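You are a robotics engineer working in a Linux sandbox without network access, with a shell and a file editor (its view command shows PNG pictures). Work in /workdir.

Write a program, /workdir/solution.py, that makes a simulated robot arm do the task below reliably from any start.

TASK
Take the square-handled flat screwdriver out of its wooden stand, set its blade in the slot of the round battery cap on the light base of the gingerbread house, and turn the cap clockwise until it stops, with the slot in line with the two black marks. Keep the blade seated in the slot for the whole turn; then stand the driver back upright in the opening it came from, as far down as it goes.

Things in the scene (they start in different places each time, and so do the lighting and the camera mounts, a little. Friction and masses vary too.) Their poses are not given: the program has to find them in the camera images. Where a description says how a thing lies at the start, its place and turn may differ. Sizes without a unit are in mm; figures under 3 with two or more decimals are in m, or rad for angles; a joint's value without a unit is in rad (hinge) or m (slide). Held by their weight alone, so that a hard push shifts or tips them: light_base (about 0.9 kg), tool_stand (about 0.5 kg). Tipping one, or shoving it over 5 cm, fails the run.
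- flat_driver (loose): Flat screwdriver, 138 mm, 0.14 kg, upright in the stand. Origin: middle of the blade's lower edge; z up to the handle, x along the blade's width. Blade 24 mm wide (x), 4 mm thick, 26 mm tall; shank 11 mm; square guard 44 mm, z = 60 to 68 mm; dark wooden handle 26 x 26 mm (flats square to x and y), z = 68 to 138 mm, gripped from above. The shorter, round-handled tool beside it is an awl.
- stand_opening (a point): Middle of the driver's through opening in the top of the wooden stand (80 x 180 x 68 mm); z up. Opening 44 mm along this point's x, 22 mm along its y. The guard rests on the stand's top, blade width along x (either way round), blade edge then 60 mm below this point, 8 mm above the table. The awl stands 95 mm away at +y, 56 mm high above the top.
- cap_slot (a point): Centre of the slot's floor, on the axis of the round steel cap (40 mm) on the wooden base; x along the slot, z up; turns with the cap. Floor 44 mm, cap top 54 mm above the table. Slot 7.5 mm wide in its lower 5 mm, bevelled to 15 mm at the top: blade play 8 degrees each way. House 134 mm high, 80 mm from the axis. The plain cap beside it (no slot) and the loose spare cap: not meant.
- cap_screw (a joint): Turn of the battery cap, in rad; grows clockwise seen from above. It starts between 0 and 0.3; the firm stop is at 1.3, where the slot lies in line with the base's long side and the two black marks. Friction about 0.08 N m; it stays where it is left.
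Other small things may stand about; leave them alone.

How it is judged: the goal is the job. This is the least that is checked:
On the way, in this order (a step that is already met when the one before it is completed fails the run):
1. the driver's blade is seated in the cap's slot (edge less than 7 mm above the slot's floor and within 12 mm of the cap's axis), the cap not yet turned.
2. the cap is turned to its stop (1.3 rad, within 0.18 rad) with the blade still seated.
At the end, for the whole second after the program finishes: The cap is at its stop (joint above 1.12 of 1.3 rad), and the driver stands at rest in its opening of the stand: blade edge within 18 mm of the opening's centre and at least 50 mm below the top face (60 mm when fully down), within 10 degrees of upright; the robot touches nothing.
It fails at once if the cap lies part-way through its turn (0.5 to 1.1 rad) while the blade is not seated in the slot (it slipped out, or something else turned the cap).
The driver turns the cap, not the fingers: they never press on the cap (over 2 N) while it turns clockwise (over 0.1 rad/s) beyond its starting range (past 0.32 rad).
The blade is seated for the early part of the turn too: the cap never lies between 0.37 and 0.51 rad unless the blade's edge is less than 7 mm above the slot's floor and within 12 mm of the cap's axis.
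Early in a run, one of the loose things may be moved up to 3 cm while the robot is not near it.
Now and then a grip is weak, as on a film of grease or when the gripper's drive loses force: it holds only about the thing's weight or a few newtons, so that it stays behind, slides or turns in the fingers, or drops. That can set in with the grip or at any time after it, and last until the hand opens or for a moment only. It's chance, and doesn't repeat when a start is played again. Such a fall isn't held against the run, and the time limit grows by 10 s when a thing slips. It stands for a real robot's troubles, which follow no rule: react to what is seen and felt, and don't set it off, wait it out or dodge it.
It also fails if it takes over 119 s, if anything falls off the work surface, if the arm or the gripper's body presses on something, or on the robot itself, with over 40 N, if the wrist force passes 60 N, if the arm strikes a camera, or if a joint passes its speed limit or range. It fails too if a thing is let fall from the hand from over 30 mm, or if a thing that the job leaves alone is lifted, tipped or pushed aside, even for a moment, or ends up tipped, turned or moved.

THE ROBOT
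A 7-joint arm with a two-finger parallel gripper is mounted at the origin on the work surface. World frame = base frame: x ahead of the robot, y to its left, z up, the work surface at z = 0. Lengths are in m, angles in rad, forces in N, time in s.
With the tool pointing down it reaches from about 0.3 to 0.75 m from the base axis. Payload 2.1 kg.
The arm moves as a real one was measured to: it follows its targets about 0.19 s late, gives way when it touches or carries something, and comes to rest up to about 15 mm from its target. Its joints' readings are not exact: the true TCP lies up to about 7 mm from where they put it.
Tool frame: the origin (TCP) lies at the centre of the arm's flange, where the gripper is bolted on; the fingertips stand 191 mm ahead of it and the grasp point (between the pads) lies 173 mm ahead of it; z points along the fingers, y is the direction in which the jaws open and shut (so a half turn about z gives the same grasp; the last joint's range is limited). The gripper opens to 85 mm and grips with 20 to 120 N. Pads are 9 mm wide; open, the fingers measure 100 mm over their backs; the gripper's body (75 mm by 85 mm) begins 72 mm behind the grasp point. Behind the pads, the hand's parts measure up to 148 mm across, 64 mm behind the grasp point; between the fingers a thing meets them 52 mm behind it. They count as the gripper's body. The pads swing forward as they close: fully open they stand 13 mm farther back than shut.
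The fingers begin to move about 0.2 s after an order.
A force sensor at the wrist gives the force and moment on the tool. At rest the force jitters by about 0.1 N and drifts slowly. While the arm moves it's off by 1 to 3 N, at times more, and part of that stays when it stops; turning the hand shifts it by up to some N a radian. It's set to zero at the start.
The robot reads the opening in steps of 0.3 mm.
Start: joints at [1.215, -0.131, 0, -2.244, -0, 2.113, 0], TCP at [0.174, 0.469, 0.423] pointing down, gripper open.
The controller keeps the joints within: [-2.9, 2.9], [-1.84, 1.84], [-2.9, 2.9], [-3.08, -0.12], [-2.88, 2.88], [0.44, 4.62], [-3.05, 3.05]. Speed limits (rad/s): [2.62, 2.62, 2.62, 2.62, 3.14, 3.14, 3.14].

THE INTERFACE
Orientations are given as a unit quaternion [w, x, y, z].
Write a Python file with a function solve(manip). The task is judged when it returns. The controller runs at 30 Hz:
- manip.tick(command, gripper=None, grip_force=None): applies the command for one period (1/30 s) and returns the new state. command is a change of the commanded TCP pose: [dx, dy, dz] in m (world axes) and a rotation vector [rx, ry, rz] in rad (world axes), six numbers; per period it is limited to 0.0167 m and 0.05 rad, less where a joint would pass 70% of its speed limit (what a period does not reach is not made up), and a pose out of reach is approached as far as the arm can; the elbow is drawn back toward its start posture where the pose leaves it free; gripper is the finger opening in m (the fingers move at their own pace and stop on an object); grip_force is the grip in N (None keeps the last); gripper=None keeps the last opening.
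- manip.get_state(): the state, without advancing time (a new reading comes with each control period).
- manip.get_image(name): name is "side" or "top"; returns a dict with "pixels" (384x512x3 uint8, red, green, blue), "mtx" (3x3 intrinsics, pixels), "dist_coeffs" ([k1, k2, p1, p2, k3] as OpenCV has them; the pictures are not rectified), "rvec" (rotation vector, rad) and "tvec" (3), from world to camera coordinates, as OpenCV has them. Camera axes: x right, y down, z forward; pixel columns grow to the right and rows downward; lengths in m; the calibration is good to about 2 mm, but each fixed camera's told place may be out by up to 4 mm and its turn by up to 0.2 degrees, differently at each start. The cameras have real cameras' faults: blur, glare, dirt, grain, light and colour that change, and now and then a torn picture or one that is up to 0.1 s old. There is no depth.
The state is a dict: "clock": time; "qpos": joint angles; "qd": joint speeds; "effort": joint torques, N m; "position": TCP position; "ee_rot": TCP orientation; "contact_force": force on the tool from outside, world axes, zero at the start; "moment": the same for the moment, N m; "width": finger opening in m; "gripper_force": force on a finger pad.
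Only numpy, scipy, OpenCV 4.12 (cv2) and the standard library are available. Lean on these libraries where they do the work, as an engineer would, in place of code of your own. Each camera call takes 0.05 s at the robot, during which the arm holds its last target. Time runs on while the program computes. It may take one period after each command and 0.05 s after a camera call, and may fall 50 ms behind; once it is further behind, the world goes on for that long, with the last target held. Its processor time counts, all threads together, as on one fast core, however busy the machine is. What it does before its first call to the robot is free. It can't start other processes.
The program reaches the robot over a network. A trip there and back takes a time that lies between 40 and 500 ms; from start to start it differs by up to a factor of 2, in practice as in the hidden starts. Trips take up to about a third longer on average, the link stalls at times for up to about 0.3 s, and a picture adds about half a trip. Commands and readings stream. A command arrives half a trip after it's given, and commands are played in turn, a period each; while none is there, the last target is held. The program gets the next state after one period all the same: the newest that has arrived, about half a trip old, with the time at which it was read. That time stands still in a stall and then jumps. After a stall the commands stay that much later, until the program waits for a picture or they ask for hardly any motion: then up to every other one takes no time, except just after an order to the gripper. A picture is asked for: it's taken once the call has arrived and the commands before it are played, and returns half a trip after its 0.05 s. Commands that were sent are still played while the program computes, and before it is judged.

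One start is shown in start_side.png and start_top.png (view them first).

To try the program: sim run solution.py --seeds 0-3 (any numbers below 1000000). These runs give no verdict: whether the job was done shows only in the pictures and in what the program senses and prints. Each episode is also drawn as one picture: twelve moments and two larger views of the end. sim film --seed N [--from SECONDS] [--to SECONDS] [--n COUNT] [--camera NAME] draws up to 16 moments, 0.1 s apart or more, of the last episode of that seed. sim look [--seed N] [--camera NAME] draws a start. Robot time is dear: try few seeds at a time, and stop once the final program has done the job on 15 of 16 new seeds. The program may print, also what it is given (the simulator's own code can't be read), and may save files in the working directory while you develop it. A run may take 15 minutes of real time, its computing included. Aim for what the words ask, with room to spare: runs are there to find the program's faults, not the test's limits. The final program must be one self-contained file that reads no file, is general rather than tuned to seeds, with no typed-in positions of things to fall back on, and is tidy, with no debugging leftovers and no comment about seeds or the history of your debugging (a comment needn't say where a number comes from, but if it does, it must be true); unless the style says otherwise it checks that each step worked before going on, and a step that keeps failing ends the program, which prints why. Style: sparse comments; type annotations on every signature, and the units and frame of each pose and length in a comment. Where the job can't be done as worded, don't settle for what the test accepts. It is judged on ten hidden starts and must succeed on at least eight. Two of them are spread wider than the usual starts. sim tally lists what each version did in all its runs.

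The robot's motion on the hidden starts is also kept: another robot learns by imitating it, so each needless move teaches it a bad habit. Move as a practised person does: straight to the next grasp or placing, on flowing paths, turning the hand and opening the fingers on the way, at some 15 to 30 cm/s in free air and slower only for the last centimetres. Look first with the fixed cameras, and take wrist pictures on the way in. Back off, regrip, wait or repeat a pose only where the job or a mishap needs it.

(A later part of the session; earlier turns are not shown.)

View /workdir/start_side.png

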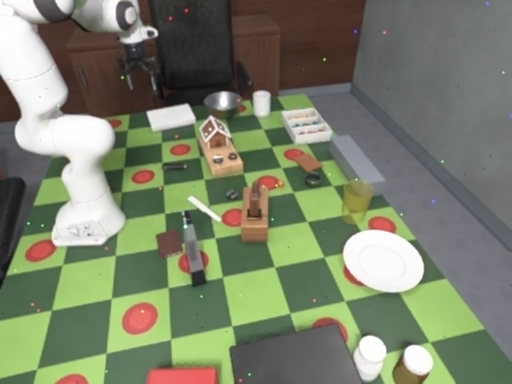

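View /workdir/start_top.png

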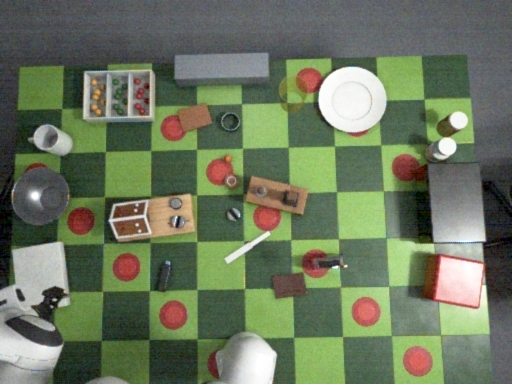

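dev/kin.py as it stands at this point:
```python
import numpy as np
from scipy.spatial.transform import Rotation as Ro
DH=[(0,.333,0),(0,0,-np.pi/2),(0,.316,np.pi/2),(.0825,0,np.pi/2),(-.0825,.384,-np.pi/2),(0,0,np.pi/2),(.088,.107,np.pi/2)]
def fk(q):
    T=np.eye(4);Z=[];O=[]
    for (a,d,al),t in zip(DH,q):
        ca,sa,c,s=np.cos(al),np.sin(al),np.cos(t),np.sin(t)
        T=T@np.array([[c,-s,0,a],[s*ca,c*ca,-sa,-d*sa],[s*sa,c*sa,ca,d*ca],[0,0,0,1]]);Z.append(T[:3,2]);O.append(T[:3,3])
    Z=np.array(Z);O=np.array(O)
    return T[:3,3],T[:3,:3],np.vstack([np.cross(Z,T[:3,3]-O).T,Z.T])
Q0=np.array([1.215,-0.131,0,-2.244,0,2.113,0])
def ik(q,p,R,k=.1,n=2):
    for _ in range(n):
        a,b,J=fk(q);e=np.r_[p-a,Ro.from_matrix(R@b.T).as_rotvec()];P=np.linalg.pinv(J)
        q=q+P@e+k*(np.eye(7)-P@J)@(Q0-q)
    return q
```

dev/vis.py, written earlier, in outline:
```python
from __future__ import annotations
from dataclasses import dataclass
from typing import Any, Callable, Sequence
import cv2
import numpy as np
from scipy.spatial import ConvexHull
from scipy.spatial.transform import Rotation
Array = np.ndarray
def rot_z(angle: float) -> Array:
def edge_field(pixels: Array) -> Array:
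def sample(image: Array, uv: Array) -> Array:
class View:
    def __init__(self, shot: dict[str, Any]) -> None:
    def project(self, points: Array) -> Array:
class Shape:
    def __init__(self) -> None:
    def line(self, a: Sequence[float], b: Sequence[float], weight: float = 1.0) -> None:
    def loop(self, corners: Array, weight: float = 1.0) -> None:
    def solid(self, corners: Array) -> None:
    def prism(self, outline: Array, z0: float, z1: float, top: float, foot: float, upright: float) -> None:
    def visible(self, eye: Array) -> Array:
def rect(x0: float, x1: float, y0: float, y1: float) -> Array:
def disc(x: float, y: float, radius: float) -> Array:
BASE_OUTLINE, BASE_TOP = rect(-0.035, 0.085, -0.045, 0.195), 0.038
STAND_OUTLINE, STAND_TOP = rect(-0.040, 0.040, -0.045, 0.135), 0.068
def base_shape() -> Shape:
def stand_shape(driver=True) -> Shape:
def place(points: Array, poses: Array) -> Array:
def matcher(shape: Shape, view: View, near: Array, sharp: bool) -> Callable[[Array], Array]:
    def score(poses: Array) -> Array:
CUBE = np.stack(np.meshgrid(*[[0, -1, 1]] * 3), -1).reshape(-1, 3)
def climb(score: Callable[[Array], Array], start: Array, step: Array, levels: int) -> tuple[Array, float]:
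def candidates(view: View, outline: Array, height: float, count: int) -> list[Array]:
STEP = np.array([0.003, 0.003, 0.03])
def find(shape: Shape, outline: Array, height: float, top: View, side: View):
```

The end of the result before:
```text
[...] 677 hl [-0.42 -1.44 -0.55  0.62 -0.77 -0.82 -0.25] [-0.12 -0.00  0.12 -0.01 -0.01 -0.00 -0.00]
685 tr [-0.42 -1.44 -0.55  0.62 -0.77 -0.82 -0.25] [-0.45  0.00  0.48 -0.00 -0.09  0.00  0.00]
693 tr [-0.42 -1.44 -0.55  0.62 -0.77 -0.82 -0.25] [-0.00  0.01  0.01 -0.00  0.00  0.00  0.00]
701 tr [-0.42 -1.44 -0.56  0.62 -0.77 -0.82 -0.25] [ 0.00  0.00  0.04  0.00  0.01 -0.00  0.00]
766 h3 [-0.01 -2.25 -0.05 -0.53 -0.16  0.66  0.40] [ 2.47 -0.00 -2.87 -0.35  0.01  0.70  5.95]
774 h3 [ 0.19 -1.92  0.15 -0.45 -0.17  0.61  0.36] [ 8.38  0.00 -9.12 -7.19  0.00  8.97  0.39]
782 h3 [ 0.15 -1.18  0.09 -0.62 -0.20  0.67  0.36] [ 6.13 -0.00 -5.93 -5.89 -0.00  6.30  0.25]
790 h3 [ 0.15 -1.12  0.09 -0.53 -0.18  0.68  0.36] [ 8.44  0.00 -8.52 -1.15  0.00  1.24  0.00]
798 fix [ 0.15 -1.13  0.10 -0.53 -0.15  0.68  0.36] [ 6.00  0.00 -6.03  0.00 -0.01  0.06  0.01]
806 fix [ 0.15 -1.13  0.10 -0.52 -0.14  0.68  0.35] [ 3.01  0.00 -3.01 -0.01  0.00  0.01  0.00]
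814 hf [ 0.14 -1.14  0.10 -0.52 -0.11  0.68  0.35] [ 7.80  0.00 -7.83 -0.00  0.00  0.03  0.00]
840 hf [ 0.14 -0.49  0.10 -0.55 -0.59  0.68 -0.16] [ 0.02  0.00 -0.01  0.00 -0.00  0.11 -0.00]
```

```bash
cd /workdir; cat > dev/id2.py <<'E'
import pickle,sys;sys.path.insert(0,'dev')
from kin import *
np.set_printoptions(precision=0,suppress=True,linewidth=220,floatmode='fixed')
log,shots,b,st=pickle.load(open('data/e1.pkl','rb'))
p=np.array([0.1743,0.4688,0.4234]);prev=p.copy();CP=[]
for s in log:
    d=s['cp']-prev;prev=s['cp'];n=np.linalg.norm(d);p=p+d*min(1,.0167/max(n,1e-9));CP.append(p)
for k in (.02,.025,.03,.033):
  q=Q0.copy();Q=[]
  for s,cp in zip(log,CP):
    q=ik(q,cp,Ro.from_quat(s['cR']).as_matrix(),0,2);J=fk(q)[2];q=q-k*q[2]*(np.eye(7)-np.linalg.pinv(J)@J)[2];Q.append(q)
  print(k)
  for i in (100,130,200,300,440,790,840):print(i,(log[i]['qpos']-Q[i-22])*1e3)
E
python dev/id2.py
cat > dev/t4.py <<'E'
import sys,pickle,numpy as np,cv2
sys.path.insert(0,'dev')
from vis import *
np.set_printoptions(precision=2,suppress=True,linewidth=200)
PO=pickle.load(open('data/poses.pkl','rb'));B=base_shape();S=stand_shape()
def slot(view,base,z=.052):
    turns=np.arange(-.3,1.6,.02)
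    along,across=np.meshgrid(np.linspace(-.013,.013,9),np.linspace(-.010,.010,13))
    pts=np.c_[along.ravel(),across.ravel(),np.full(along.size,z)]
    poses=np.c_[np.tile(base[:2],(len(turns),1)),base[2]-.2708-turns]
    g=sample(view.pixels.astype(np.float32).mean(2),view.project(place(pts,poses))).reshape(-1,13,9)
    sc=g.mean(2).var(1)/(g.var((1,2))+1)
    k=sc.argmax();return turns[k],sc[k]
D=Shape();D.prism(rect(-.022, .022, -.022, .022), 0.068, 0.076, 1, 1, 0);D.prism(rect(-.013, .013, -.013, .013), 0.076, 0.146, 1, 0, 1)
S0=stand_shape(False);S0.solids+=D.solids
o=[]
for s in range(120):
    if s==76:continue
    d=pickle.load(open(f'data/l{s}.pkl','rb'));t,sd=View(d['top'][0]),View(d['side'][0])
    a=refine(B,t,PO[s][0][0])[0];b=refine(B,sd,a)[0]
    c=refine(S0,t,PO[s][1][0])[0];e=refine(S0,sd,c)[0]
    f=refine(D,t,c)[0];g=refine(D,sd,e)[0]
    o.append([*slot(t,a),*slot(sd,b),*((b-a)*1e3),*((e-c)*1e3),*((f-c)*1e3),*((g-e)*1e3)])
o=np.array(o);print(o[:40]);print(np.median(o,0));print(o.std(0));print(np.percentile(o,[2,16,84,98],axis=0));print(np.percentile(o[:,0]-o[:,2],[5,16,50,84,95]))
E
python dev/t4.py
```

```text
0.02
100 [-40. -13.  49. -19. -34.  31.  35.]
130 [-70.   8.  75.  -3.   1.  27.   3.]
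200 [-63. -11.  68. -21.   3.  32.  -9.]
300 [-27.  26.  29.  21.  14.  16. -11.]
440 [  4.   9.  -0.  12.  12. -18.   9.]
790 [ -6.  17.   3.  22.   6. -22. -18.]
840 [  1.  10.  -2.  17.  11. -23.   2.]
0.025
100 [ 25.  -3. -19. -19. -14.  30.  22.]
130 [ 12.  15. -10.  -3.  20.  26. -11.]
200 [ 10.  -8.  -9. -21.  20.  32. -21.]
300 [ 14.  26. -13.  21.  21.  15. -16.]
440 [ 18.   9. -15.  12.  18. -18.   5.]
790 [-18.  17.  16.  22.   5. -22. -18.]
840 [-13.  10.  12.  17.  10. -23.   2.]
0.03
100 [ 84.   4. -81. -18.   1.  28.  11.]
130 [ 81.  20. -82.  -3.  35.  25. -21.]
200 [ 62.  -7. -62. -21.  32.  31. -29.]
300 [ 36.  26. -35.  21.  25.  15. -19.]
440 [ 24.   9. -21.  12.  21. -18.   3.]
790 [-30.  17.  28.  22.   5. -22. -17.]
840 [-23.  10.  23.  17.  10. -23.   3.]
0.033
100 [ 117.    7. -115.  -18.   10.   28.    5.]
130 [ 117.   22. -119.   -3.   43.   25.  -26.]
200 [ 85.  -6. -86. -21.  37.  31. -33.]
300 [ 44.  27. -44.  21.  26.  15. -20.]
440 [ 26.   9. -23.  12.  22. -18.   2.]
790 [-36.  17.  34.  22.   4. -22. -17.]
840 [-28.  10.  28.  17.   9. -23.   3.]
[[  -0.02    0.98    0.1     0.9     0.5    -1.      5.     -1.25    0.5     0.      0.5     1.25   50.      2.     -1.75 -135.  ]
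 [   0.2     0.99    0.4     0.72    0.75    2.5    -5.     -0.25   -0.5    -5.     -2.      2.    -30.     -3.25   -1.25  -82.5 ]
 [   0.18    0.98    0.24    0.97    0.5    -0.25    5.      0.     -1.25   15.     -1.75   -5.5   -35.      0.75   -1.     37.5 ]
 [   0.16    0.99   -0.3     0.58    0.75   -2.25    0.      0.     -1.25   -2.5    -3.5    -2.25   10.     -3.     -2.     50.  ]
 [   0.26    0.99    0.26    0.96    0.75   -1.      5.      0.75   -2.75    7.5     1.75    1.5    -7.5    -0.75    1.25   77.5 ]
 [   0.28    0.97    0.44    0.77   -0.25   -0.5     2.5     1.     -1.     27.5     2.5     0.5   -17.5     2.25   -5.5    30.  ]
 [   0.3     0.98    0.28    0.97    0.75   -1.      0.      0.75    0.5    -2.5    -2.25   -2.5   -47.5    -1.     -4.5   -85.  ]
 [   0.12    0.98    0.16    0.78   -0.5    -1.5     5.     -0.5    -1.25   -2.5    -2.     -1.25  -15.     -1.     -3.75    7.5 ]
 [   0.1     0.95    0.08    0.96    0.5    -1.      0.      0.     -1.25   -5.      0.     -1.    -52.5     0.5    -1.5    17.5 ]
 [   0.24    0.95    0.5     0.59   -0.75    0.      0.     -0.25   -1.75    0.      0.25   -3.5   -60.     -0.75   -3.    -62.5 ]
 [   0.2     0.96    0.32    0.94    0.     -1.25    5.     -1.5    -0.5   -22.5     0.5     2.     37.5     2.5    -2.5     7.5 ]
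 [   0.14    0.96    0.12    0.99    0.75   -1.25    7.5     3.25    9.5   -20.      0.25    0.     12.5    -4.5   -13.     82.5 ]
 [   0.06    0.99    0.      0.91    0.75    0.     12.5     0.5    -2.25   22.5    -1.25   -1.    -22.5    -1.75   -3.    -37.5 ]
 [   0.1     0.98    0.22    0.93    0.      0.      0.      0.5    -0.5    -2.5     1.     -0.75  -52.5    -0.5    -6.5    -5.  ]
 [   0.22    0.98    0.16    0.81    0.      1.5   -17.5    -0.25   -0.5     2.5    -1.5     2.25   12.5    -1.5    -1.25   32.5 ]
 [   0.28    0.98    0.26    0.99    0.     -1.      5.     -0.75   -1.75    2.5     1.      1.     12.5     1.5     1.25  -45.  ]
 [   0.2     0.98    0.04    0.69    0.     -2.      0.     -0.25    0.      0.      1.75    0.25  -25.      1.5    -3.5   -80.  ]
 [   0.3     0.98    0.44    0.77    0.     -1.      5.     -0.5    -1.     22.5    -2.75   -3.75  -97.5    -3.     -6.   -107.5 ]
 [   0.28    0.99    0.2     0.75    0.      2.5    -5.     -0.5    -0.25   20.     -2.     -0.75  102.5    -3.25   -2.5    67.5 ]
 [   0.16    0.98    0.12    0.68   -0.75   -4.25   10.      0.25    1.25    2.5     0.75    4.75  -32.5     0.25   -0.5   -60.  ]
 [   0.02    0.98   -0.3     0.86    0.25    1.5     5.      0.     -0.75   12.5     1.      2.    -77.5    -1.25   -1.25  -62.5 ]
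 [   0.04    0.98    0.08    0.96    0.25   -1.25    2.5     2.75   -3.5    47.5    -1.5    -3.5    55.     -5.     -2.75   97.5 ]
 [   0.08    0.95    1.58    0.46    0.5    -1.75   -7.5    -0.25   -2.25   -7.5    -1.25   -0.5     7.5    -1.75   -1.75   55.  ]
 [   0.14    0.99    0.18    0.97    0.75   -1.5    12.5    -0.5    -0.75   -2.5    -1.25   -0.25  -22.5    -1.5    -1.5    27.5 ]
 [   0.      0.99    0.02    0.8     0.25   -1.25    5.      0.5    -0.5     7.5     1.25   -1.75   75.      1.     -1.25  160.  ]
 [   0.26    0.97    0.24    0.99    1.     -0.75    5.      0.25   -2.25   -5.     -4.      3.    -25.     -2.25    0.   -130.  ]
 [   0.16    0.99    0.18    0.99    1.     -0.25    0.      0.5    -1.75   -5.     -1.75    0.    107.5    -0.25    0.5    97.5 ]
 [   0.26    0.99    0.3     0.84    0.5    -0.75    7.5    -1.25   -0.75   -7.5    -1.     -0.75   72.5     1.75   -3.75   22.5 ]
 [   0.02    0.97    0.      0.97    0.5    -0.25    5.     -0.5     0.     -5.     -0.5     1.5    10.      1.5    -3.      0.  ]
 [   0.28    0.99    0.34    0.83    0.75   -0.25    7.5     0.5    -0.75   20.     -2.      0.5    82.5    -5.     -1.75    0.  ]
 [   0.14    0.99    0.18    0.94   -0.25   -0.75    0.      4.25   10.     -5.      0.5    -1.5    92.5    -4.25  -14.25   95.  ]
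 [   0.08    0.98   -0.04    0.8    -0.75    0.25   -2.5    -0.25   -1.25  -10.     -1.25    1.5    55.     -0.25   -0.5    20.  ]
 [   0.26    0.98    0.5     0.8     0.5     0.25   15.     -1.     -0.75   -7.5     0.5    -1.5    55.      0.5    -1.25  -10.  ]
 [   0.12    0.98    1.58    0.42   -1.5   -11.25    7.5    -1.     -1.25  -12.5    -1.75   -0.75  -62.5    -0.5    -3.    -65.  ]
 [   0.04    0.98    0.08    0.99   -0.25   -0.25    2.5    -1.25    0.75   -2.5    -0.25    2.75   27.5     1.75    0.25  -45.  ]
 [   0.14    0.99    0.04    0.87    0.25   -0.25  -12.5    -1.     -0.75    0.      1.      3.     70.      1.     -0.5    65.  ]
 [   0.28    0.97    0.24    0.95    0.     -1.      5.     -1.      0.25    0.     -2.75   -2.     50.     -1.5    -7.      2.5 ]
 [   0.02    0.99    0.68    0.6    -1.25    0.     -2.5    -1.25   -0.25  -12.5    -3.      2.75  -32.5    -1.5     1.5   -32.5 ]
 [   0.2     0.97    0.22    0.97   -0.25   -0.75    0.      1.      8.25   -5.     -0.75    0.25   27.5    -1.     -9.   -142.5 ]
 [   0.06    0.95    0.      0.83    0.     -0.5     0.     -0.25    0.     -2.5    -0.25    2.25   12.5    -0.25   -1.     27.5 ]]
[  0.14   0.98   0.18   0.89   0.25  -0.75   2.5   -0.25  -1.    -2.5   -0.75   0.    -5.    -1.    -2.   -20.  ]
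[ 0.09  0.02  0.28  0.15  0.65  1.87  7.46  1.05  2.23 12.08  1.9   2.34 55.18  2.08  3.19 68.17]
[[   0.      0.93   -0.27    0.42   -1.25   -3.98  -16.6    -1.5    -3.66  -21.6    -4.41   -4.91 -113.9    -4.91  -11.56 -139.8 ]
 [   0.04    0.96    0.04    0.73   -0.5    -1.5    -5.     -1.     -2.    -12.5    -2.75   -2.53  -57.8    -3.     -5.    -82.8 ]
 [   0.24    0.99    0.32    0.97    0.75    0.25    7.5     0.75    0.      7.5     1.      2.25   62.5     1.5     0.25   50.6 ]
 [   0.3     0.99    1.26    0.99    1.25    2.5    12.5     3.07    9.05   25.7     3.25    4.66   98.2     3.      2.82  126.4 ]]
[-0.24 -0.14 -0.02  0.1   0.24]
```

```bash
cd /workdir; cat > solution.py <<'E'
"""Turn the battery cap of the gingerbread house's light base with the flat driver.

Units are m, rad, N and s. The world frame is the robot's base frame.
A planar pose is (x, y, yaw) of a thing's own frame, on the table, in the world frame.
"""
from __future__ import annotations

from typing import Any, Callable, Sequence

import cv2
import numpy as np
from scipy.ndimage import convolve1d
from scipy.spatial import ConvexHull
from scipy.spatial.transform import Rotation

Array = np.ndarray
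Score = Callable[[Array], Array]
Test = Callable[[], bool]

RATE = 30  # Hz
UP = np.array([0.0, 0.0, 1.0])  # world frame

# Heights above the table, m.
BASE_TOP, SLOT_FLOOR, CAP_TOP = 0.038, 0.044, 0.054
STAND_TOP, STOWED = 0.068, 0.008
CARRY = 0.165  # blade edge on the way, over house and awl

# Along the driver from its blade edge, m.
DRIVER_LENGTH, GRIP_HEIGHT = 0.138, 0.098
# Along the tool's z from the TCP, m.
GRASP_POINT = 0.173

CAP_STOP, BLADE_PLAY = 1.3, 0.146  # rad
OPENING, GRIP_FORCE = 0.062, 80.0  # m between the pads, N
FAST, SLOW = 0.28, 0.04  # m/s


class Failure(Exception):
    pass


class Mishap(Exception):
    pass


def rot_z(angle: float) -> Array:
    c, s = np.cos(angle), np.sin(angle)
    return np.array([[c, -s, 0.0], [s, c, 0.0], [0.0, 0.0, 1.0]])


def upright(yaw: float) -> Rotation:
    return Rotation.from_rotvec(UP * yaw)


def wrap(angle: float, period: float) -> float:
    return (angle + period / 2) % period - period / 2


# ---------------------------------------------------------------- vision


def edge_field(pixels: Array) -> Array:
    """Colour gradient as a doubled-angle vector: saturated (channels 0, 1) and peaked (2, 3)."""
    img = cv2.GaussianBlur(pixels.astype(np.float32), (0, 0), 0.6)
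    add = np.ones((1, 3), np.float32)
    level = cv2.blur(cv2.transform(img, add / 3), (27, 27)) + 4.0
    img = cv2.transform(img, np.array([[0.33, 0.34, 0.33], [1, -1, 0], [0.3, 0.3, -0.6]], np.float32))
    gx = cv2.Scharr(img, cv2.CV_32F, 1, 0, scale=1 / 32)
    gy = cv2.Scharr(img, cv2.CV_32F, 0, 1, scale=1 / 32)
    xx, yy, xy = (cv2.transform(a * b, add) for a, b in ((gx, gx), (gy, gy), (gx, gy)))
    power = xx + yy
    knee = 3 * np.median(power[::4, ::4]) + (0.05 * level) ** 2
    soft = power + knee
    sharp = np.sqrt(soft * knee) * (1 + power / knee) ** 0.15
    return cv2.merge([(xx - yy) / soft, 2 * xy / soft, (xx - yy) / sharp, 2 * xy / sharp])


def sample(image: Array, uv: Array) -> Array:
    return cv2.remap(image, uv.astype(np.float32), None, cv2.INTER_LINEAR)


class View:
    def __init__(self, shot: dict[str, Any]) -> None:
        self.pixels = np.asarray(shot["pixels"])
        self.mtx = np.asarray(shot["mtx"], float)
        self.dist = np.asarray(shot["dist_coeffs"], float)
        self.rot = cv2.Rodrigues(np.asarray(shot["rvec"], float))[0]  # world to camera
        self.eye = -self.rot.T @ np.asarray(shot["tvec"], float).ravel()  # m, world frame
        self.edges = edge_field(self.pixels)

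    def project(self, points: Array) -> Array:
        """World points (m) to pixels; cv2.projectPoints also forms Jacobians, too slow for the searches."""
        cam = (points - self.eye) @ self.rot.T
        x, y = cam[..., 0] / cam[..., 2], cam[..., 1] / cam[..., 2]
        k1, k2, p1, p2, k3 = self.dist
        r2 = x * x + y * y
        gain = 1 + r2 * (k1 + r2 * (k2 + r2 * k3))
        u = x * gain + 2 * p1 * x * y + p2 * (r2 + 2 * x * x)
        v = y * gain + 2 * p2 * x * y + p1 * (r2 + 2 * y * y)
        return np.stack([self.mtx[0, 0] * u + self.mtx[0, 2], self.mtx[1, 1] * v + self.mtx[1, 2]], -1)


class Shape:
    """Weighted edge samples and the convex solids that may hide them; m, in the thing's own frame."""

    def __init__(self) -> None:
        self.points = np.zeros((0, 3))
        self.tangents = np.zeros((0, 3))
        self.weights = np.zeros(0)
        self.solids: list[Array] = []

    def line(self, a: Array, b: Array, weight: float) -> None:
        if weight:
            length = np.linalg.norm(b - a)
            n = max(1, round(length / 0.008))
            self.points = np.vstack([self.points, a + (np.arange(n)[:, None] + 0.5) / n * (b - a)])
            self.tangents = np.vstack([self.tangents, np.tile((b - a) / length, (n, 1))])
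            self.weights = np.r_[self.weights, np.full(n, weight * length / n)]

    def loop(self, corners: Array, weight: float) -> None:
        for a, b in zip(corners, np.roll(corners, -1, 0)):
            self.line(a, b, weight)

    def solid(self, corners: Array) -> None:
        self.solids.append(np.unique(ConvexHull(corners).equations.round(6), axis=0))

    def prism(self, outline: Array, z0: float, z1: float,
              top: float = 0, foot: float = 0, sides: float = 0) -> None:
        low, high = (np.c_[outline, np.full(len(outline), z)] for z in (z0, z1))
        self.solid(np.vstack([low, high]))
        self.loop(high, top)
        self.loop(low, foot)
        for a, b in zip(low, high):
            self.line(a, b, sides)

    def visible(self, eye: Array) -> Array:
        seen = np.ones(len(self.points), bool)
        ray = eye - self.points
        for planes in self.solids:
            depth = self.points @ planes[:, :3].T + planes[:, 3] + 0.0005
            rate = ray @ planes[:, :3].T
            cross = -depth / np.where(np.abs(rate) < 1e-9, 1e-9, rate)
            enter = np.where(rate < 0, cross, 0).max(1)
            leave = np.where(rate >= 0, cross, 1).min(1)
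            seen &= np.maximum(enter, 0) >= leave
        return seen


def rect(x0: float, x1: float, y0: float, y1: float) -> Array:
    return np.array([[x0, y0], [x1, y0], [x1, y1], [x0, y1]])


def square(side: float) -> Array:
    return rect(-side / 2, side / 2, -side / 2, side / 2)


def disc(x: float, y: float, radius: float) -> Array:
    a = np.linspace(0, 2 * np.pi, 14, endpoint=False)
    return np.c_[x + radius * np.cos(a), y + radius * np.sin(a)]


# m, base frame: origin under the cap's axis, y toward the house.
BASE_OUTLINE = rect(-0.035, 0.085, -0.045, 0.195)
# m, stand frame: origin under the opening's centre, y toward the awl.
STAND_OUTLINE = rect(-0.040, 0.040, -0.045, 0.135)


def base_shape() -> Shape:
    s = Shape()
    s.prism(BASE_OUTLINE, 0, BASE_TOP, top=1, foot=0.5, sides=0.5)
    s.prism(disc(0, 0, 0.0204), BASE_TOP, CAP_TOP, top=2, foot=1)
    s.prism(disc(0.06, 0, 0.0145), BASE_TOP, 0.051, top=1.5)
    s.prism(rect(-0.011, 0.061, 0.094, 0.166), BASE_TOP, 0.085, foot=0.5)
    panel = np.array([[0.0058, 0.0846, 0.1304], [0.0452, 0.0846, 0.087],
                      [0.0452, 0.1756, 0.087], [0.0058, 0.1756, 0.1304]])
    roof = [panel * [side, 1, 1] + [0.025, 0, 0] for side in (-1, 1)]
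    for half in roof:
        s.loop(half, 1)
    s.solid(np.vstack(roof) - 0.001 * UP)
    return s


def stand_shape() -> Shape:
    s = Shape()
    s.prism(STAND_OUTLINE, 0, STAND_TOP, top=1, foot=0.5, sides=0.5)
    s.prism(disc(0, 0.095, 0.018), STAND_TOP, 0.071, top=1)
    s.prism(disc(0, 0.095, 0.010), 0.071, 0.124)
    s.prism(square(0.044), STAND_TOP, 0.076, top=0.5, foot=0.3)
    s.prism(square(0.026), 0.076, 0.146, top=0.3, sides=0.3)
    return s


def driver_shape(edge_height: float) -> Shape:
    """Guard and handle of the upright driver, its blade edge so high (m) above the table."""
    s = Shape()
    s.prism(square(0.044), edge_height + 0.060, edge_height + 0.068, top=1, foot=1)
    s.prism(square(0.026), edge_height + 0.068, edge_height + DRIVER_LENGTH, top=1, sides=1)
    return s


BASE, STAND, STOWED_DRIVER = base_shape(), stand_shape(), driver_shape(STOWED)


def place(points: Array, poses: Array) -> Array:
    """Own-frame points (n, 3) under planar poses (m, 3) to world points (m, n, 3)."""
    c, s = np.cos(poses[:, 2:3]), np.sin(poses[:, 2:3])
    x, y, z = points.T
    return np.stack([poses[:, :1] + c * x - s * y, poses[:, 1:2] + s * x + c * y, z + 0 * c], -1)


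def matcher(shape: Shape, view: View, near: Array, peaked: float = 0.0) -> Score:
    """How well the shape's edges fit the picture, for planar poses close to `near`."""
    turn = rot_z(near[2])
    seen = shape.visible(turn.T @ (view.eye - [near[0], near[1], 0]))
    points = shape.points[seen]
    world = place(points, near[None])[0]
    along = view.project(world + 0.001 * shape.tangents[seen] @ turn.T) - view.project(world)
    twice = 2 * np.arctan2(along[:, 1], along[:, 0])
    weight = shape.weights[seen] * np.linalg.norm(along, axis=1)
    probe = -np.c_[np.cos(twice), np.sin(twice)] * (weight / weight.sum())[:, None]
    probe = np.c_[(1 - peaked) * probe, peaked * probe]

    def score(poses: Array) -> Array:
        return np.einsum("mnk,nk->m", sample(view.edges, view.project(place(points, poses))), probe)

    return score


def lattice(*axes: Sequence[float]) -> Array:
    return np.stack(np.meshgrid(*axes, indexing="ij"), -1).reshape(-1, len(axes))


def span(reach: float, step: float) -> Array:
    n = round(reach / step)
    return np.arange(-n, n + 1) * step


def climb(score: Score, start: Array, step: Sequence[float], levels: int) -> tuple[Array, float]:
    moves = lattice(*[(0, -s, s) if s else (0,) for s in step])
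    best, value = np.array(start, float), 0.0
    for level in range(levels):
        for _ in range(4):
            trials = best + moves / 2 ** level
            values = score(trials)
            best, value = trials[values.argmax()], float(values.max())
            if values.argmax() == 0:
                break
    return best, value


def scan(score: Score, start: Array, reach: float, turn: float) -> tuple[Array, float]:
    """Best planar pose within `reach` (m) and `turn` (rad) of `start`."""
    trials = start + lattice(span(reach, 0.003), span(reach, 0.003), span(turn, 0.05))
    return climb(score, trials[score(trials).argmax()], (0.0015, 0.0015, 0.02 if turn else 0), 3)


def candidates(view: View, outline: Array, height: float, count: int) -> list[Array]:
    """Planar poses, anywhere in reach, at which a wooden rectangle shows `height` (m) above the table."""
    cell = 0.004
    xs, ys = np.arange(0.12, 0.92, cell), np.arange(-0.72, 0.72, cell)
    grid = np.stack([*np.meshgrid(xs, ys), np.full((len(ys), len(xs)), height)], -1)
    flat = sample(view.pixels, view.project(grid))
    edges = cv2.GaussianBlur(edge_field(flat)[..., :2], (0, 0), 0.8)
    red, green, _ = cv2.split(cv2.GaussianBlur(flat.astype(np.float32), (0, 0), 1.0))
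    warm = cv2.blur(np.clip(12 * (red - green) / (red + green + 6), -1, 1), (9, 9))
    centre = outline.mean(0)
    rim = Shape()
    rim.loop(np.c_[outline - centre, np.zeros(4)], 1)
    points, tangents = rim.points[::2], rim.tangents[::2]
    pad = int(np.linalg.norm(points, axis=1).max() / cell) + 2
    h, w = len(ys) - 2 * pad, len(xs) - 2 * pad
    yaws = np.arange(40) * np.pi / 40
    maps = np.zeros((len(yaws), h, w), np.float32)
    for total, yaw in zip(maps, yaws):
        across = edges @ np.array([np.cos(2 * yaw), np.sin(2 * yaw)], np.float32) / len(points)
        sides = across, -across
        cells = (points @ rot_z(yaw).T / cell)[:, :2]
        for (i, j), tangent in zip(np.round(cells).astype(int) + pad, tangents):
            total += sides[int(abs(tangent[0]) > 0.5)][j:j + h, i:i + w]
        inner = np.round(0.6 * cells[::4]).astype(int) + pad
        total += sum(warm[j:j + h, i:i + w] for i, j in inner) * (0.25 / len(inner))
    found = []
    for _ in range(count):
        k, j, i = np.unravel_index(maps.argmax(), maps.shape)
        maps[np.arange(k - 2, k + 3) % len(yaws), max(j - 3, 0):j + 4, max(i - 3, 0):i + 4] = -np.inf
        for yaw in (yaws[k], yaws[k] - np.pi):
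            found.append(np.r_[[xs[i + pad], ys[j + pad]] - rot_z(yaw)[:2, :2] @ centre, yaw])
    return found


def find(shape: Shape, outline: Array, height: float, top: View, side: View) -> tuple[Array, float]:
    """Planar pose as the top camera has it, and the summed fit in both cameras."""
    best, best_fit = np.zeros(3), -np.inf
    for source in (top, side):
        for pose in candidates(source, outline, height, 5):
            pose, fit = climb(matcher(shape, top, pose), pose, (0.003, 0.003, 0.03), 2)
            fit += climb(matcher(shape, side, pose), pose, (0.003, 0.003, 0), 2)[1]
            if fit > best_fit:
                best, best_fit = pose, fit
        if best_fit > 1.0:
            break
    return climb(matcher(shape, top, best, 1.0), best, (0.001, 0.001, 0.01), 3)[0], best_fit


def slot_yaw(base: Array, turn: float | Array) -> float | Array:
    """World yaw of the slot when the cap's joint is at `turn` (rad)."""
    return base[2] - np.pi / 2 + CAP_STOP - turn


def read_slot(top: View, base: Array) -> tuple[float, float]:
    """The cap's joint angle (rad), and the share of the cap's contrast that lies across that slot."""
    turns = np.arange(-0.3, 1.7, 0.02)
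    points = lattice(np.linspace(-0.013, 0.013, 9), np.linspace(-0.010, 0.010, 13), [CAP_TOP - 0.002])
    poses = np.c_[np.tile(base[:2], (len(turns), 1)), slot_yaw(base, turns)]
    grey = sample(top.pixels.astype(np.float32), top.project(place(points, poses))).mean(2).reshape(-1, 9, 13)
    share = grey.mean(1).var(1) / (grey.var((1, 2)) + 1)
    return float(turns[share.argmax()]), float(share.max())


class Scene:
    """Planar poses of base, stand and stowed driver, midway between the two cameras' estimates."""

    def __init__(self, top: View, side: View) -> None:
        base, base_fit = find(BASE, BASE_OUTLINE, BASE_TOP, top, side)
        stand, stand_fit = find(STAND, STAND_OUTLINE, STAND_TOP, top, side)
        self.fit = min(base_fit, stand_fit)
        self.turn, self.slot_fit = read_slot(top, base)
        on_base, on_stand = matcher(BASE, side, base, 0.3), matcher(STAND, side, stand, 0.3)
        gap, _ = scan(lambda d: on_base(base + d) + on_stand(stand + d), np.zeros(3), 0.018, 0)
        # What each camera adds to a planar pose.
        self.top_bias = -gap * [0.5, 0.4, 0]
        self.side_bias = gap + self.top_bias
        self.base, self.stand = base - self.top_bias, stand - self.top_bias
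        above, aside = matcher(STOWED_DRIVER, top, stand, 0.5), matcher(STOWED_DRIVER, side, stand, 0.5)
        driver, self.driver_fit = scan(lambda p: above(p) + 0.5 * aside(p + gap), stand, 0.009, 0.15)
        self.driver = driver - self.top_bias

    def shift(self, shape: Shape, pose: Array, side: View) -> Array:
        """How far a thing has been moved from its planar pose; zero unless it clearly has."""
        score = matcher(shape, side, pose, 0.2)
        here, fit_here = scan(score, pose + self.side_bias, 0.003, 0)
        trials = here + lattice(span(0.036, 0.004), span(0.036, 0.006), span(0.24, 0.08))
        there, fit_there = climb(score, trials[score(trials).argmax()], (0.002, 0.003, 0.03), 4)
        print("shift", np.round(here - pose - self.side_bias, 4), round(fit_here, 2), np.round(there - pose - self.side_bias, 4), round(fit_there, 2))
        return there - pose - self.side_bias if fit_there > 1.3 * fit_here + 0.03 else np.zeros(3)


# ---------------------------------------------------------------- arm

# Modified Denavit-Hartenberg rows: a (m), d (m), alpha (rad).
LINKS = ((0, 0.333, 0), (0, 0, -np.pi / 2), (0, 0.316, np.pi / 2), (0.0825, 0, np.pi / 2),
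         (-0.0825, 0.384, -np.pi / 2), (0, 0, np.pi / 2), (0.088, 0.107, np.pi / 2))
JOINT_STIFFNESS = np.diag([40.0, 30, 50, 25, 35, 25, 10])  # N m/rad
TCP_STIFFNESS = np.diag([400.0, 400, 400, 15, 15, 15])  # N/m and N m/rad
JOINT_FRICTION = np.array([0.3, 0.9, 0.4, 0.7, 0.5, 0.68, 0.3])  # N m
ELBOW_RETURN = 0.0235  # per period
DRIVER_WEIGHT = 1.4  # N


def kinematics(q: Array) -> tuple[Array, Array, Array]:
    """TCP position (m), rotation matrix and Jacobian, world frame."""
    frame, axes, origins = np.eye(4), [], []
    for (a, d, alpha), angle in zip(LINKS, q):
        ca, sa, c, s = np.cos(alpha), np.sin(alpha), np.cos(angle), np.sin(angle)
        frame = frame @ [[c, -s, 0, a], [s * ca, c * ca, -sa, -d * sa], [s * sa, c * sa, ca, d * ca], [0, 0, 0, 1]]
        axes.append(frame[:3, 2])
        origins.append(frame[:3, 3])
    return frame[:3, 3], frame[:3, :3], np.c_[np.cross(axes, frame[:3, 3] - np.array(origins)), axes].T


class Arm:
    """Steers the driver's frame: the real one when it is held, else where it would lie in the hand."""

    def __init__(self, manip: Any) -> None:
        self.manip = manip
        self.state = manip.get_state()
        self.q = np.array(self.state["qpos"])
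        self.sent = self.tcp()  # commanded TCP pose: m, world frame
        self.lever = np.array([0, 0, GRASP_POINT + GRIP_HEIGHT])  # blade edge: m, tool frame
        self.mount = Rotation.from_matrix([[0, 1, 0], [1, 0, 0], [0, 0, -1]])  # driver frame in the tool frame
        self.pos, self.rot = self.measured()  # wanted pose of the driver: m, world frame
        self.trim = np.zeros(3)  # m, world frame: cancels the error at rest
        self.sliding = np.zeros(7)  # way each joint last moved, -1 to 1
        self.lead = np.zeros(6)  # m and rad, world frame: target offset that overcomes friction and loads
        self.push = 0.0  # N, downward at the blade edge
        self.load = 0.0  # N
        self.opening = self.state["width"]  # m
        self.delay = 0.8  # s, from a command to the reading that shows it

    def tcp(self) -> tuple[Array, Rotation]:
        return np.array(self.state["position"]), Rotation.from_quat(self.state["ee_rot"], scalar_first=True)

    def measured(self) -> tuple[Array, Rotation]:
        """Pose of the driver: m, world frame."""
        pos, rot = self.tcp()
        return pos + rot.apply(self.lever), rot * self.mount

    def height(self) -> float:
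        return float(self.measured()[0][2])

    def force(self) -> Array:
        return np.array(self.state["contact_force"])

    def look(self, camera: str) -> View:
        before = self.state["clock"]
        shot = self.manip.get_image(camera)
        self.state = self.manip.get_state()
        self.delay = float(np.clip(0.5 * self.delay + 0.5 * (self.state["clock"] - before + 0.1), 0.4, 1.1))
        return View(shot)

    def step(self, pos: Array, rot: Rotation) -> None:
        self.pos, self.rot = pos, rot
        hand = rot * self.mount.inv()
        lever = hand.apply(self.lever)
        target = pos + self.trim - lever
        at, axes, jac = kinematics(self.q)
        inverse = np.linalg.pinv(jac)
        dq = inverse @ np.r_[target - at, (hand * Rotation.from_matrix(axes.T)).as_rotvec()]
        dq -= ELBOW_RETURN * self.q[2] * (np.eye(7) - inverse @ jac)[2]
        self.q = self.q + dq
        self.sliding = np.clip(self.sliding + dq / 0.003, -1, 1)
        force = (self.load - self.push) * UP
        torque = JOINT_FRICTION * self.sliding + jac.T @ np.r_[force, np.cross(lever, force)]
        lead = jac @ np.linalg.solve(JOINT_STIFFNESS + jac.T @ TCP_STIFFNESS @ jac, torque)
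        self.lead += 0.25 * (lead - self.lead)
        shift = target + self.lead[:3] - self.sent[0]
        turn = (Rotation.from_rotvec(self.lead[3:]) * hand * self.sent[1].inv()).as_rotvec()
        command = np.r_[shift, turn]
        command /= max(1.0, np.linalg.norm(shift) / 0.016, np.linalg.norm(turn) / 0.048,
                       np.abs(inverse @ command).max() / 0.055)
        self.sent = self.sent[0] + command[:3], Rotation.from_rotvec(command[3:]) * self.sent[1]
        self.state = self.manip.tick(command, gripper=self.opening, grip_force=GRIP_FORCE)

    def glide(self, *legs: tuple[Array, Rotation, float], until: Test | None = None, blend: float = 0.5) -> bool:
        """Flow through (position in m, orientation, speed in m/s) of the driver, world frame; True if cut short."""
        knots, times = [np.r_[self.pos, self.rot.as_quat()]], [0.0]
        for pos, rot, speed in legs:
            quat = rot.as_quat()
            cosine = quat @ knots[-1][3:]
            angle = 2 * np.arccos(min(abs(cosine), 1.0))
            times.append(times[-1] + max(np.linalg.norm(pos - knots[-1][:3]) / speed,
                                         angle / min(1.1, 18 * speed), 1 / RATE))
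            knots.append(np.r_[pos, np.copysign(1, cosine) * quat])
        half = max(1, round(blend * RATE / 2))
        clock = np.arange(-half + 1, times[-1] * RATE + half + 1) / RATE
        path = np.stack([np.interp(clock, times, column) for column in np.transpose(knots)], 1)
        window = np.hanning(2 * half + 3)[1:-1]
        for row in convolve1d(path, window / window.sum(), axis=0, mode="nearest"):
            self.step(row[:3], Rotation.from_quat(row[3:]))
            if until and until():
                return True
        return False

    def hold(self, seconds: float, until: Test | None = None) -> bool:
        for _ in range(round(seconds * RATE)):
            self.step(self.pos, self.rot)
            if until and until():
                return True
        return False

    def correct(self) -> None:
        """At rest: book the level error, so that the next move takes it out."""
        error = (self.measured()[0] - self.pos) * [1, 1, 1]
        print("  error", np.round(error * 1e3, 1), np.round((self.measured()[1] * self.rot.inv()).as_rotvec() * 1e3))
        self.pos, self.trim = self.pos + error, self.trim - error

    def attach(self, lever: Array, mount: Rotation) -> None:
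        """Set the driver's pose in the tool frame (m) without moving the hand."""
        hand = self.rot * self.mount.inv()
        self.pos, self.rot = self.pos + hand.apply(lever - self.lever), hand * mount
        self.lever, self.mount = lever, mount


# ---------------------------------------------------------------- job


def at(pose: Array, height: float) -> Array:
    """World point (m) over a planar pose."""
    return np.array([pose[0], pose[1], height])


class Job:
    def __init__(self, manip: Any) -> None:
        self.arm = Arm(manip)
        self.scene = self.survey()

    def survey(self) -> Scene:
        for _ in range(5):
            scene = Scene(self.arm.look("top"), self.arm.look("side"))
            print("scene", np.round(scene.base, 4), np.round(scene.stand, 4), np.round(scene.driver - scene.stand, 4), np.round(scene.side_bias, 4),
                  np.round([scene.fit, scene.turn, scene.slot_fit, scene.driver_fit], 2))
            if scene.fit > 0.8:
                return scene
        raise Failure("the base and the stand cannot be made out in the pictures")

    def holding(self) -> bool:
        return 0.018 < self.arm.state["width"] < 0.040

    def lost(self) -> bool:
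        return self.arm.state["width"] < 0.018

    def fetch(self) -> None:
        arm, scene = self.arm, self.scene
        hover = STOWED + 0.075
        now = arm.rot.as_rotvec()[2]
        self.grip_yaw = now + wrap(scene.driver[2] - now, np.pi)
        rot = upright(self.grip_yaw)
        arm.opening = OPENING
        arm.glide((at(scene.driver, hover + 0.04), rot, FAST), (at(scene.driver, hover), rot, 0.15))
        side = arm.look("side")
        moved = scene.shift(STAND, scene.stand, side)
        scene.stand, scene.driver = scene.stand + moved, scene.driver + moved
        self.grip_yaw += moved[2]
        rot = upright(self.grip_yaw)
        arm.correct()
        arm.glide((at(scene.driver, hover - 0.015), rot, 0.1), (at(scene.driver, STOWED), rot, 0.12))
        arm.opening = 0.0
        arm.hold(0.55)
        side = arm.look("side")
        if not arm.hold(0.5, self.holding):
            raise Mishap("the fingers closed on nothing")
        pos, rot = arm.tcp()
        lever = rot.inv().apply(at(scene.driver, STOWED) - pos)
        lever[1] = 0.0
        print("  lever", np.round(lever * 1e3, 1))
        tilt = Rotation.from_rotvec([0, 1, 0] * (rot.inv() * upright(self.grip_yaw) * arm.mount.inv()).as_rotvec())
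        arm.attach(lever, tilt * arm.mount)
        self.home = arm.measured()[0]
        self.home_trim = arm.trim.copy()
        arm.load = DRIVER_WEIGHT

    def seat(self) -> None:
        arm, scene = self.arm, self.scene
        turn = float(np.clip(scene.turn, 0.03, 0.22))
        self.yaw = self.grip_yaw + wrap(slot_yaw(scene.base, turn) - self.grip_yaw - 0.6, np.pi) + 0.6
        self.to_go = CAP_STOP + BLADE_PLAY - turn
        rot = upright(self.yaw)
        hover = CAP_TOP + 0.014
        if arm.glide((at(arm.pos, STAND_TOP + 0.03), arm.rot, 0.16), (at(arm.pos, CARRY), arm.rot, FAST),
                     (at(scene.base, CARRY), rot, FAST), (at(scene.base, hover + 0.02), rot, 0.2),
                     (at(scene.base, hover), rot, 0.08), until=self.lost):
            raise Mishap("the driver slipped out on the way")
        side = arm.look("side")
        scene.base = scene.base + scene.shift(BASE, scene.base, side)
        arm.correct()
        self.rest = arm.force()
        across = rot.apply([0, 1, 0])
        for offset in (0, 0.008, -0.008, 0.015, -0.015):
            spot = scene.base + offset * across
            arm.push = 0.0
            arm.glide((at(arm.pos, max(arm.pos[2], CAP_TOP + 0.004)), rot, 0.08), (at(spot, CAP_TOP + 0.005), rot, SLOW),
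                      (at(spot, SLOT_FLOOR), rot, SLOW), blend=0.3)
            arm.push = 6.0
            seated = arm.hold(arm.delay + 0.7, lambda: arm.height() < SLOT_FLOOR + 0.004 and (arm.force() - self.rest)[2] > 3)
            print("  seat", offset, seated, np.round((arm.measured()[0] - at(scene.base, SLOT_FLOOR)) * 1e3, 1), np.round(arm.force() - self.rest, 1))
            if seated:
                return
        raise Mishap("the blade did not find the slot")

    def turn(self) -> None:
        arm = self.arm
        free = arm.state["moment"][2]
        end = self.yaw - self.to_go
        spot = at(arm.measured()[0], SLOT_FLOOR)
        arm.glide((spot, upright(end + 0.08), SLOW), (spot, upright(end - 0.015), 0.012))
        stopped = lambda: arm.state["moment"][2] - free > 0.2
        if not arm.hold(arm.delay + 0.2, stopped):
            if not arm.glide((spot, upright(end - 0.25), 0.004), until=stopped):
                raise Mishap("the cap's stop was not felt")
        print("  stop", round(wrap(arm.measured()[1].as_rotvec()[2] - end, 2 * np.pi), 3), np.round((arm.measured()[0] - spot) * 1e3, 1))
        self.yaw = end + 0.1

    def stow(self) -> None:
        arm, scene = self.arm, self.scene
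        arm.push = 0.0
        loose, rot = upright(self.yaw), upright(self.grip_yaw + scene.stand[2] - scene.driver[2])
        spot = self.home + (scene.stand - scene.driver) * [1, 1, 0]
        change = self.home_trim - arm.trim
        spot = spot + change
        if arm.glide((at(arm.pos, SLOT_FLOOR), loose, SLOW), (at(arm.pos, CAP_TOP + 0.01), loose, 0.08), (at(arm.pos, CARRY), loose, FAST),
                     (at(spot, CARRY), rot, FAST), (at(spot, STAND_TOP + 0.02), rot, 0.2),
                     (at(spot, spot[2] - 0.004), rot, 0.06), until=self.lost):
            raise Mishap("the driver slipped out on the way")
        down = arm.hold(arm.delay + 0.5, lambda: arm.height() < self.home[2] + 0.003)
        print("  stow", down, np.round((arm.measured()[0] - spot + change) * 1e3, 1), np.round(arm.force(), 1))
        if not down:
            raise Mishap("the driver did not go down")
        arm.opening, arm.load = OPENING, 0.0
        arm.hold(0.4)
        arm.glide((arm.pos + 0.1 * UP, rot, 0.2))

    def run(self) -> None:
        self.fetch()
        self.seat()
        self.turn()
        self.stow()
        top = self.arm.look("top")
        base, fit = scan(matcher(BASE, top, self.scene.base, 0.5), self.scene.base + self.scene.top_bias, 0.009, 0.05)
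        print("end", np.round(base - self.scene.base - self.scene.top_bias, 4), fit, read_slot(top, base))
        self.arm.look("side")


def solve(manip: Any) -> None:
    try:
        Job(manip).run()
    except (Failure, Mishap) as reason:
        print(f"Stopped: {reason}.")
E
cat > dev/wrap.py <<'E'

import pickle as _pk, sys as _sys
_solve = solve
class _Rec:
    def __init__(s, m): s.m = m; s.log = []; s.shots = []
    def get_state(s): return s.m.get_state()
    def _ctx(s):
        f = _sys._getframe(2); names = []; arm = None
        while f:
            o = f.f_locals.get('self')
            if type(o).__name__ == 'Arm': arm = o
            if type(o).__name__ == 'Job': names.append(f.f_code.co_name)
            f = f.f_back
        return dict(tag=names[0] if names else '', ref=arm.pos.copy(), refq=arm.rot.as_quat(), lever=arm.lever.copy(), mount=arm.mount.as_quat(),
                    trim=arm.trim.copy(), cp=arm.sent[0].copy(), cR=arm.sent[1].as_quat(), qref=arm.q.copy(), sliding=arm.sliding.copy(), push=arm.push, opening=arm.opening, delay=arm.delay)
    def tick(s, c, **k):
        st = s.m.tick(c, **k); s.log.append(dict(st, **s._ctx())); return st
    def get_image(s, n):
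        i = s.m.get_image(n); s.shots.append((n, i, dict(s.m.get_state(), **s._ctx()), len(s.log))); return i
def solve(manip):
    r = _Rec(manip)
    try: _solve(r)
    finally:
        n = 'runs/r%d.pkl' % (int(r.shots[0][1]['pixels'].sum()) % 1000000)
        _pk.dump((r.log, r.shots), open(n, 'wb')); print('LOG', n)
E
mkdir -p runs; cat > dev/go.sh <<'E'
#!/bin/bash
cd /workdir; cat solution.py ${2:-} dev/wrap.py > dev/run.py; sim run dev/run.py --seeds $1 | tee /tmp/out.txt
awk '/^seed [0-9]+:/{s=$2; sub(":","",s)} /LOG/{print "mv " $2 " runs/s" s ".pkl"}' /tmp/out.txt | sh
E
chmod +x dev/go.sh
cat > dev/t5.py <<'E'
import sys,pickle,numpy as np,cv2,time
sys.path.insert(0,'.')
from solution import *
cv2.setNumThreads(1)
np.set_printoptions(precision=2,suppress=True,linewidth=200)
def one(s):
    d=pickle.load(open(f'data/l{s}.pkl','rb'));t=time.time();c=Scene(View(d['top'][0]),View(d['side'][0]))
    return [s,c.fit,c.turn,c.slot_fit,c.driver_fit,*((c.side_bias-c.top_bias)[:2]*1e3),*(rot_z(-c.stand[2])@(c.driver-c.stand)*1e3),*c.stand,time.time()-t]
from multiprocessing import Pool
o=np.array(Pool(4).map(one,range(120)));print(np.percentile(o,[0,2,16,50,84,98,100],axis=0));print(o[np.argsort(o[:,1])[:6]])
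E
OMP_NUM_THREADS=1 python dev/t5.py; dev/go.sh 1-2
```

```text
[[   0.      0.87   -0.02    0.87    0.57   -1.13   -3.     -3.99   -5.94 -135.      0.42   -0.41   -0.51    0.31]
 [   2.38    0.94    0.      0.93    0.83   -0.75   -2.62   -3.39   -3.91  -88.1     0.43   -0.4    -0.49    0.32]
 [  19.04    1.11    0.04    0.96    1.04   -0.38   -1.5    -1.97   -2.17  -49.8     0.46   -0.31   -0.36    0.33]
 [  59.5     1.21    0.14    0.98    1.23    0.     -1.13   -0.52   -0.43    0.      0.53   -0.17    0.01    0.35]
 [  99.96    1.31    0.26    0.99    1.38    0.38   -0.38    1.24    1.45   50.      0.59    0.2     0.37    0.44]
 [ 116.62    1.35    0.3     0.99    1.55    0.75    0.      2.48    3.21   88.1     0.65    0.31    0.49    0.53]
 [ 119.      1.37    0.34    1.      1.6     1.13    1.13    3.33    4.4   100.      0.68    0.32    0.5     0.58]]
[[100.     0.87   0.2    0.98   0.88   0.    -0.75  -2.45   1.89 -10.     0.52   0.3    0.41   0.54]
 [ 18.     0.88   0.28   0.99   1.04  -0.38  -0.38  -1.92  -0.62  75.     0.6   -0.35   0.07   0.46]
 [ 76.     0.91   0.26   0.98   0.57   0.38   1.13   0.65   1.45  85.     0.56  -0.25  -0.36   0.58]
 [ 96.     0.99   0.08   0.98   1.08  -0.75  -1.13  -3.51  -1.22  20.     0.53   0.26   0.45   0.42]
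 [116.     0.99   0.12   0.97   0.97   0.    -1.88  -1.5   -1.13  50.     0.48  -0.16  -0.     0.51]
 [  9.     1.02   0.24   0.95   1.02  -0.38  -1.88  -1.21  -2.74 -65.     0.56  -0.25   0.42   0.48]]
seed 1: ran (33.47 s, 0.29 s of it while the program computed)
  peaks (forces smoothed over 0.04 s; joint_speed as a share of its limit): {'wrist_N': 11.92, 'joint_speed': 0.35}
  printed:
    scene [0.6139 0.1657 0.4427] [ 0.5298 -0.3388 -0.086 ] [-0.0022  0.0007 -0.025 ] [ 0.0013 -0.0074  0.    ] [1.28 0.22 0.99 1.15]
    shift [-0.0007 -0.0004  0.    ] 0.68 [-0.0005 -0.      0.    ] 0.68
      error [ 0.2 -0.9 -6.1] [-5.  8.  1.]
      lever [ -2.   0. 273.]
    shift [-0.006   0.0068  0.    ] 0.15 [ 0.0238 -0.0131 -0.0112] 0.55
      error [2.8 2.5 1.9] [ 5.  2. -2.]
      seat 0 False [ 0.4 -3.4  9.9] [-1.5 -0.5 13.1]
      seat 0.008 True [-0.8  7.4  0.4] [-0.9  0.6  5. ]
      stop -0.133 [3.3 2.2 0.1]
      stow True [1.7 1.  2.9] [-0.3  0.5 -1.5]
    end [-0.0071 -0.0004 -0.05  ] 1.5064388003457185 (1.3200000000000014, 0.9780558347702026)
    LOG runs/r683222.pkl
seed 2: ran (37.3 s, 0.31 s of it while the program computed)
  peaks (forces smoothed over 0.04 s; joint_speed as a share of its limit): {'wrist_N': 11.01, 'joint_speed': 0.23}
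  printed:
    scene [ 0.5593 -0.2962 -0.4127] [ 0.5128  0.2965 -0.4427] [-0.0008 -0.0034  0.    ] [-0.0009  0.0016  0.    ] [1.12 0.2  0.98 1.08]
    shift [-0.0015 -0.0026  0.    ] 0.7 [-0.0013 -0.003   0.0188] 0.71
      error [ 4.  -1.2 -4.5] [-9. -3.  5.]
      lever [-1.000e-01  0.000e+00  2.718e+02]
    shift [ 0.0086 -0.0041  0.    ] 0.43 [0.0156 0.0101 0.0112] 0.65
      error [-1.3 -0.4 -0.4] [-4.  3.  3.]
      seat 0 False [1.4 2.9 9.9] [-1.2  0.9 11.9]
      seat 0.008 False [7.2 8.6 9.8] [-1.1  0.8 10.4]
      seat -0.008 True [-7.1 -1.4  0.3] [-0.4 -0.1  4. ]
      stop -0.072 [4.4 6.5 0.3]
      stow True [-2.3  2.2  2. ] [ 0.3  0.7 -1.3]
    end [-0.0034  0.     -0.06  ] 1.4154755585801047 (1.3200000000000014, 0.9610679745674133)
    LOG runs/r331054.pkl
seed 1 drawn, picture: /workdir/pics/film_15_1.png
seed 2 drawn, picture: /workdir/pics/film_15_2.png
2 run
```

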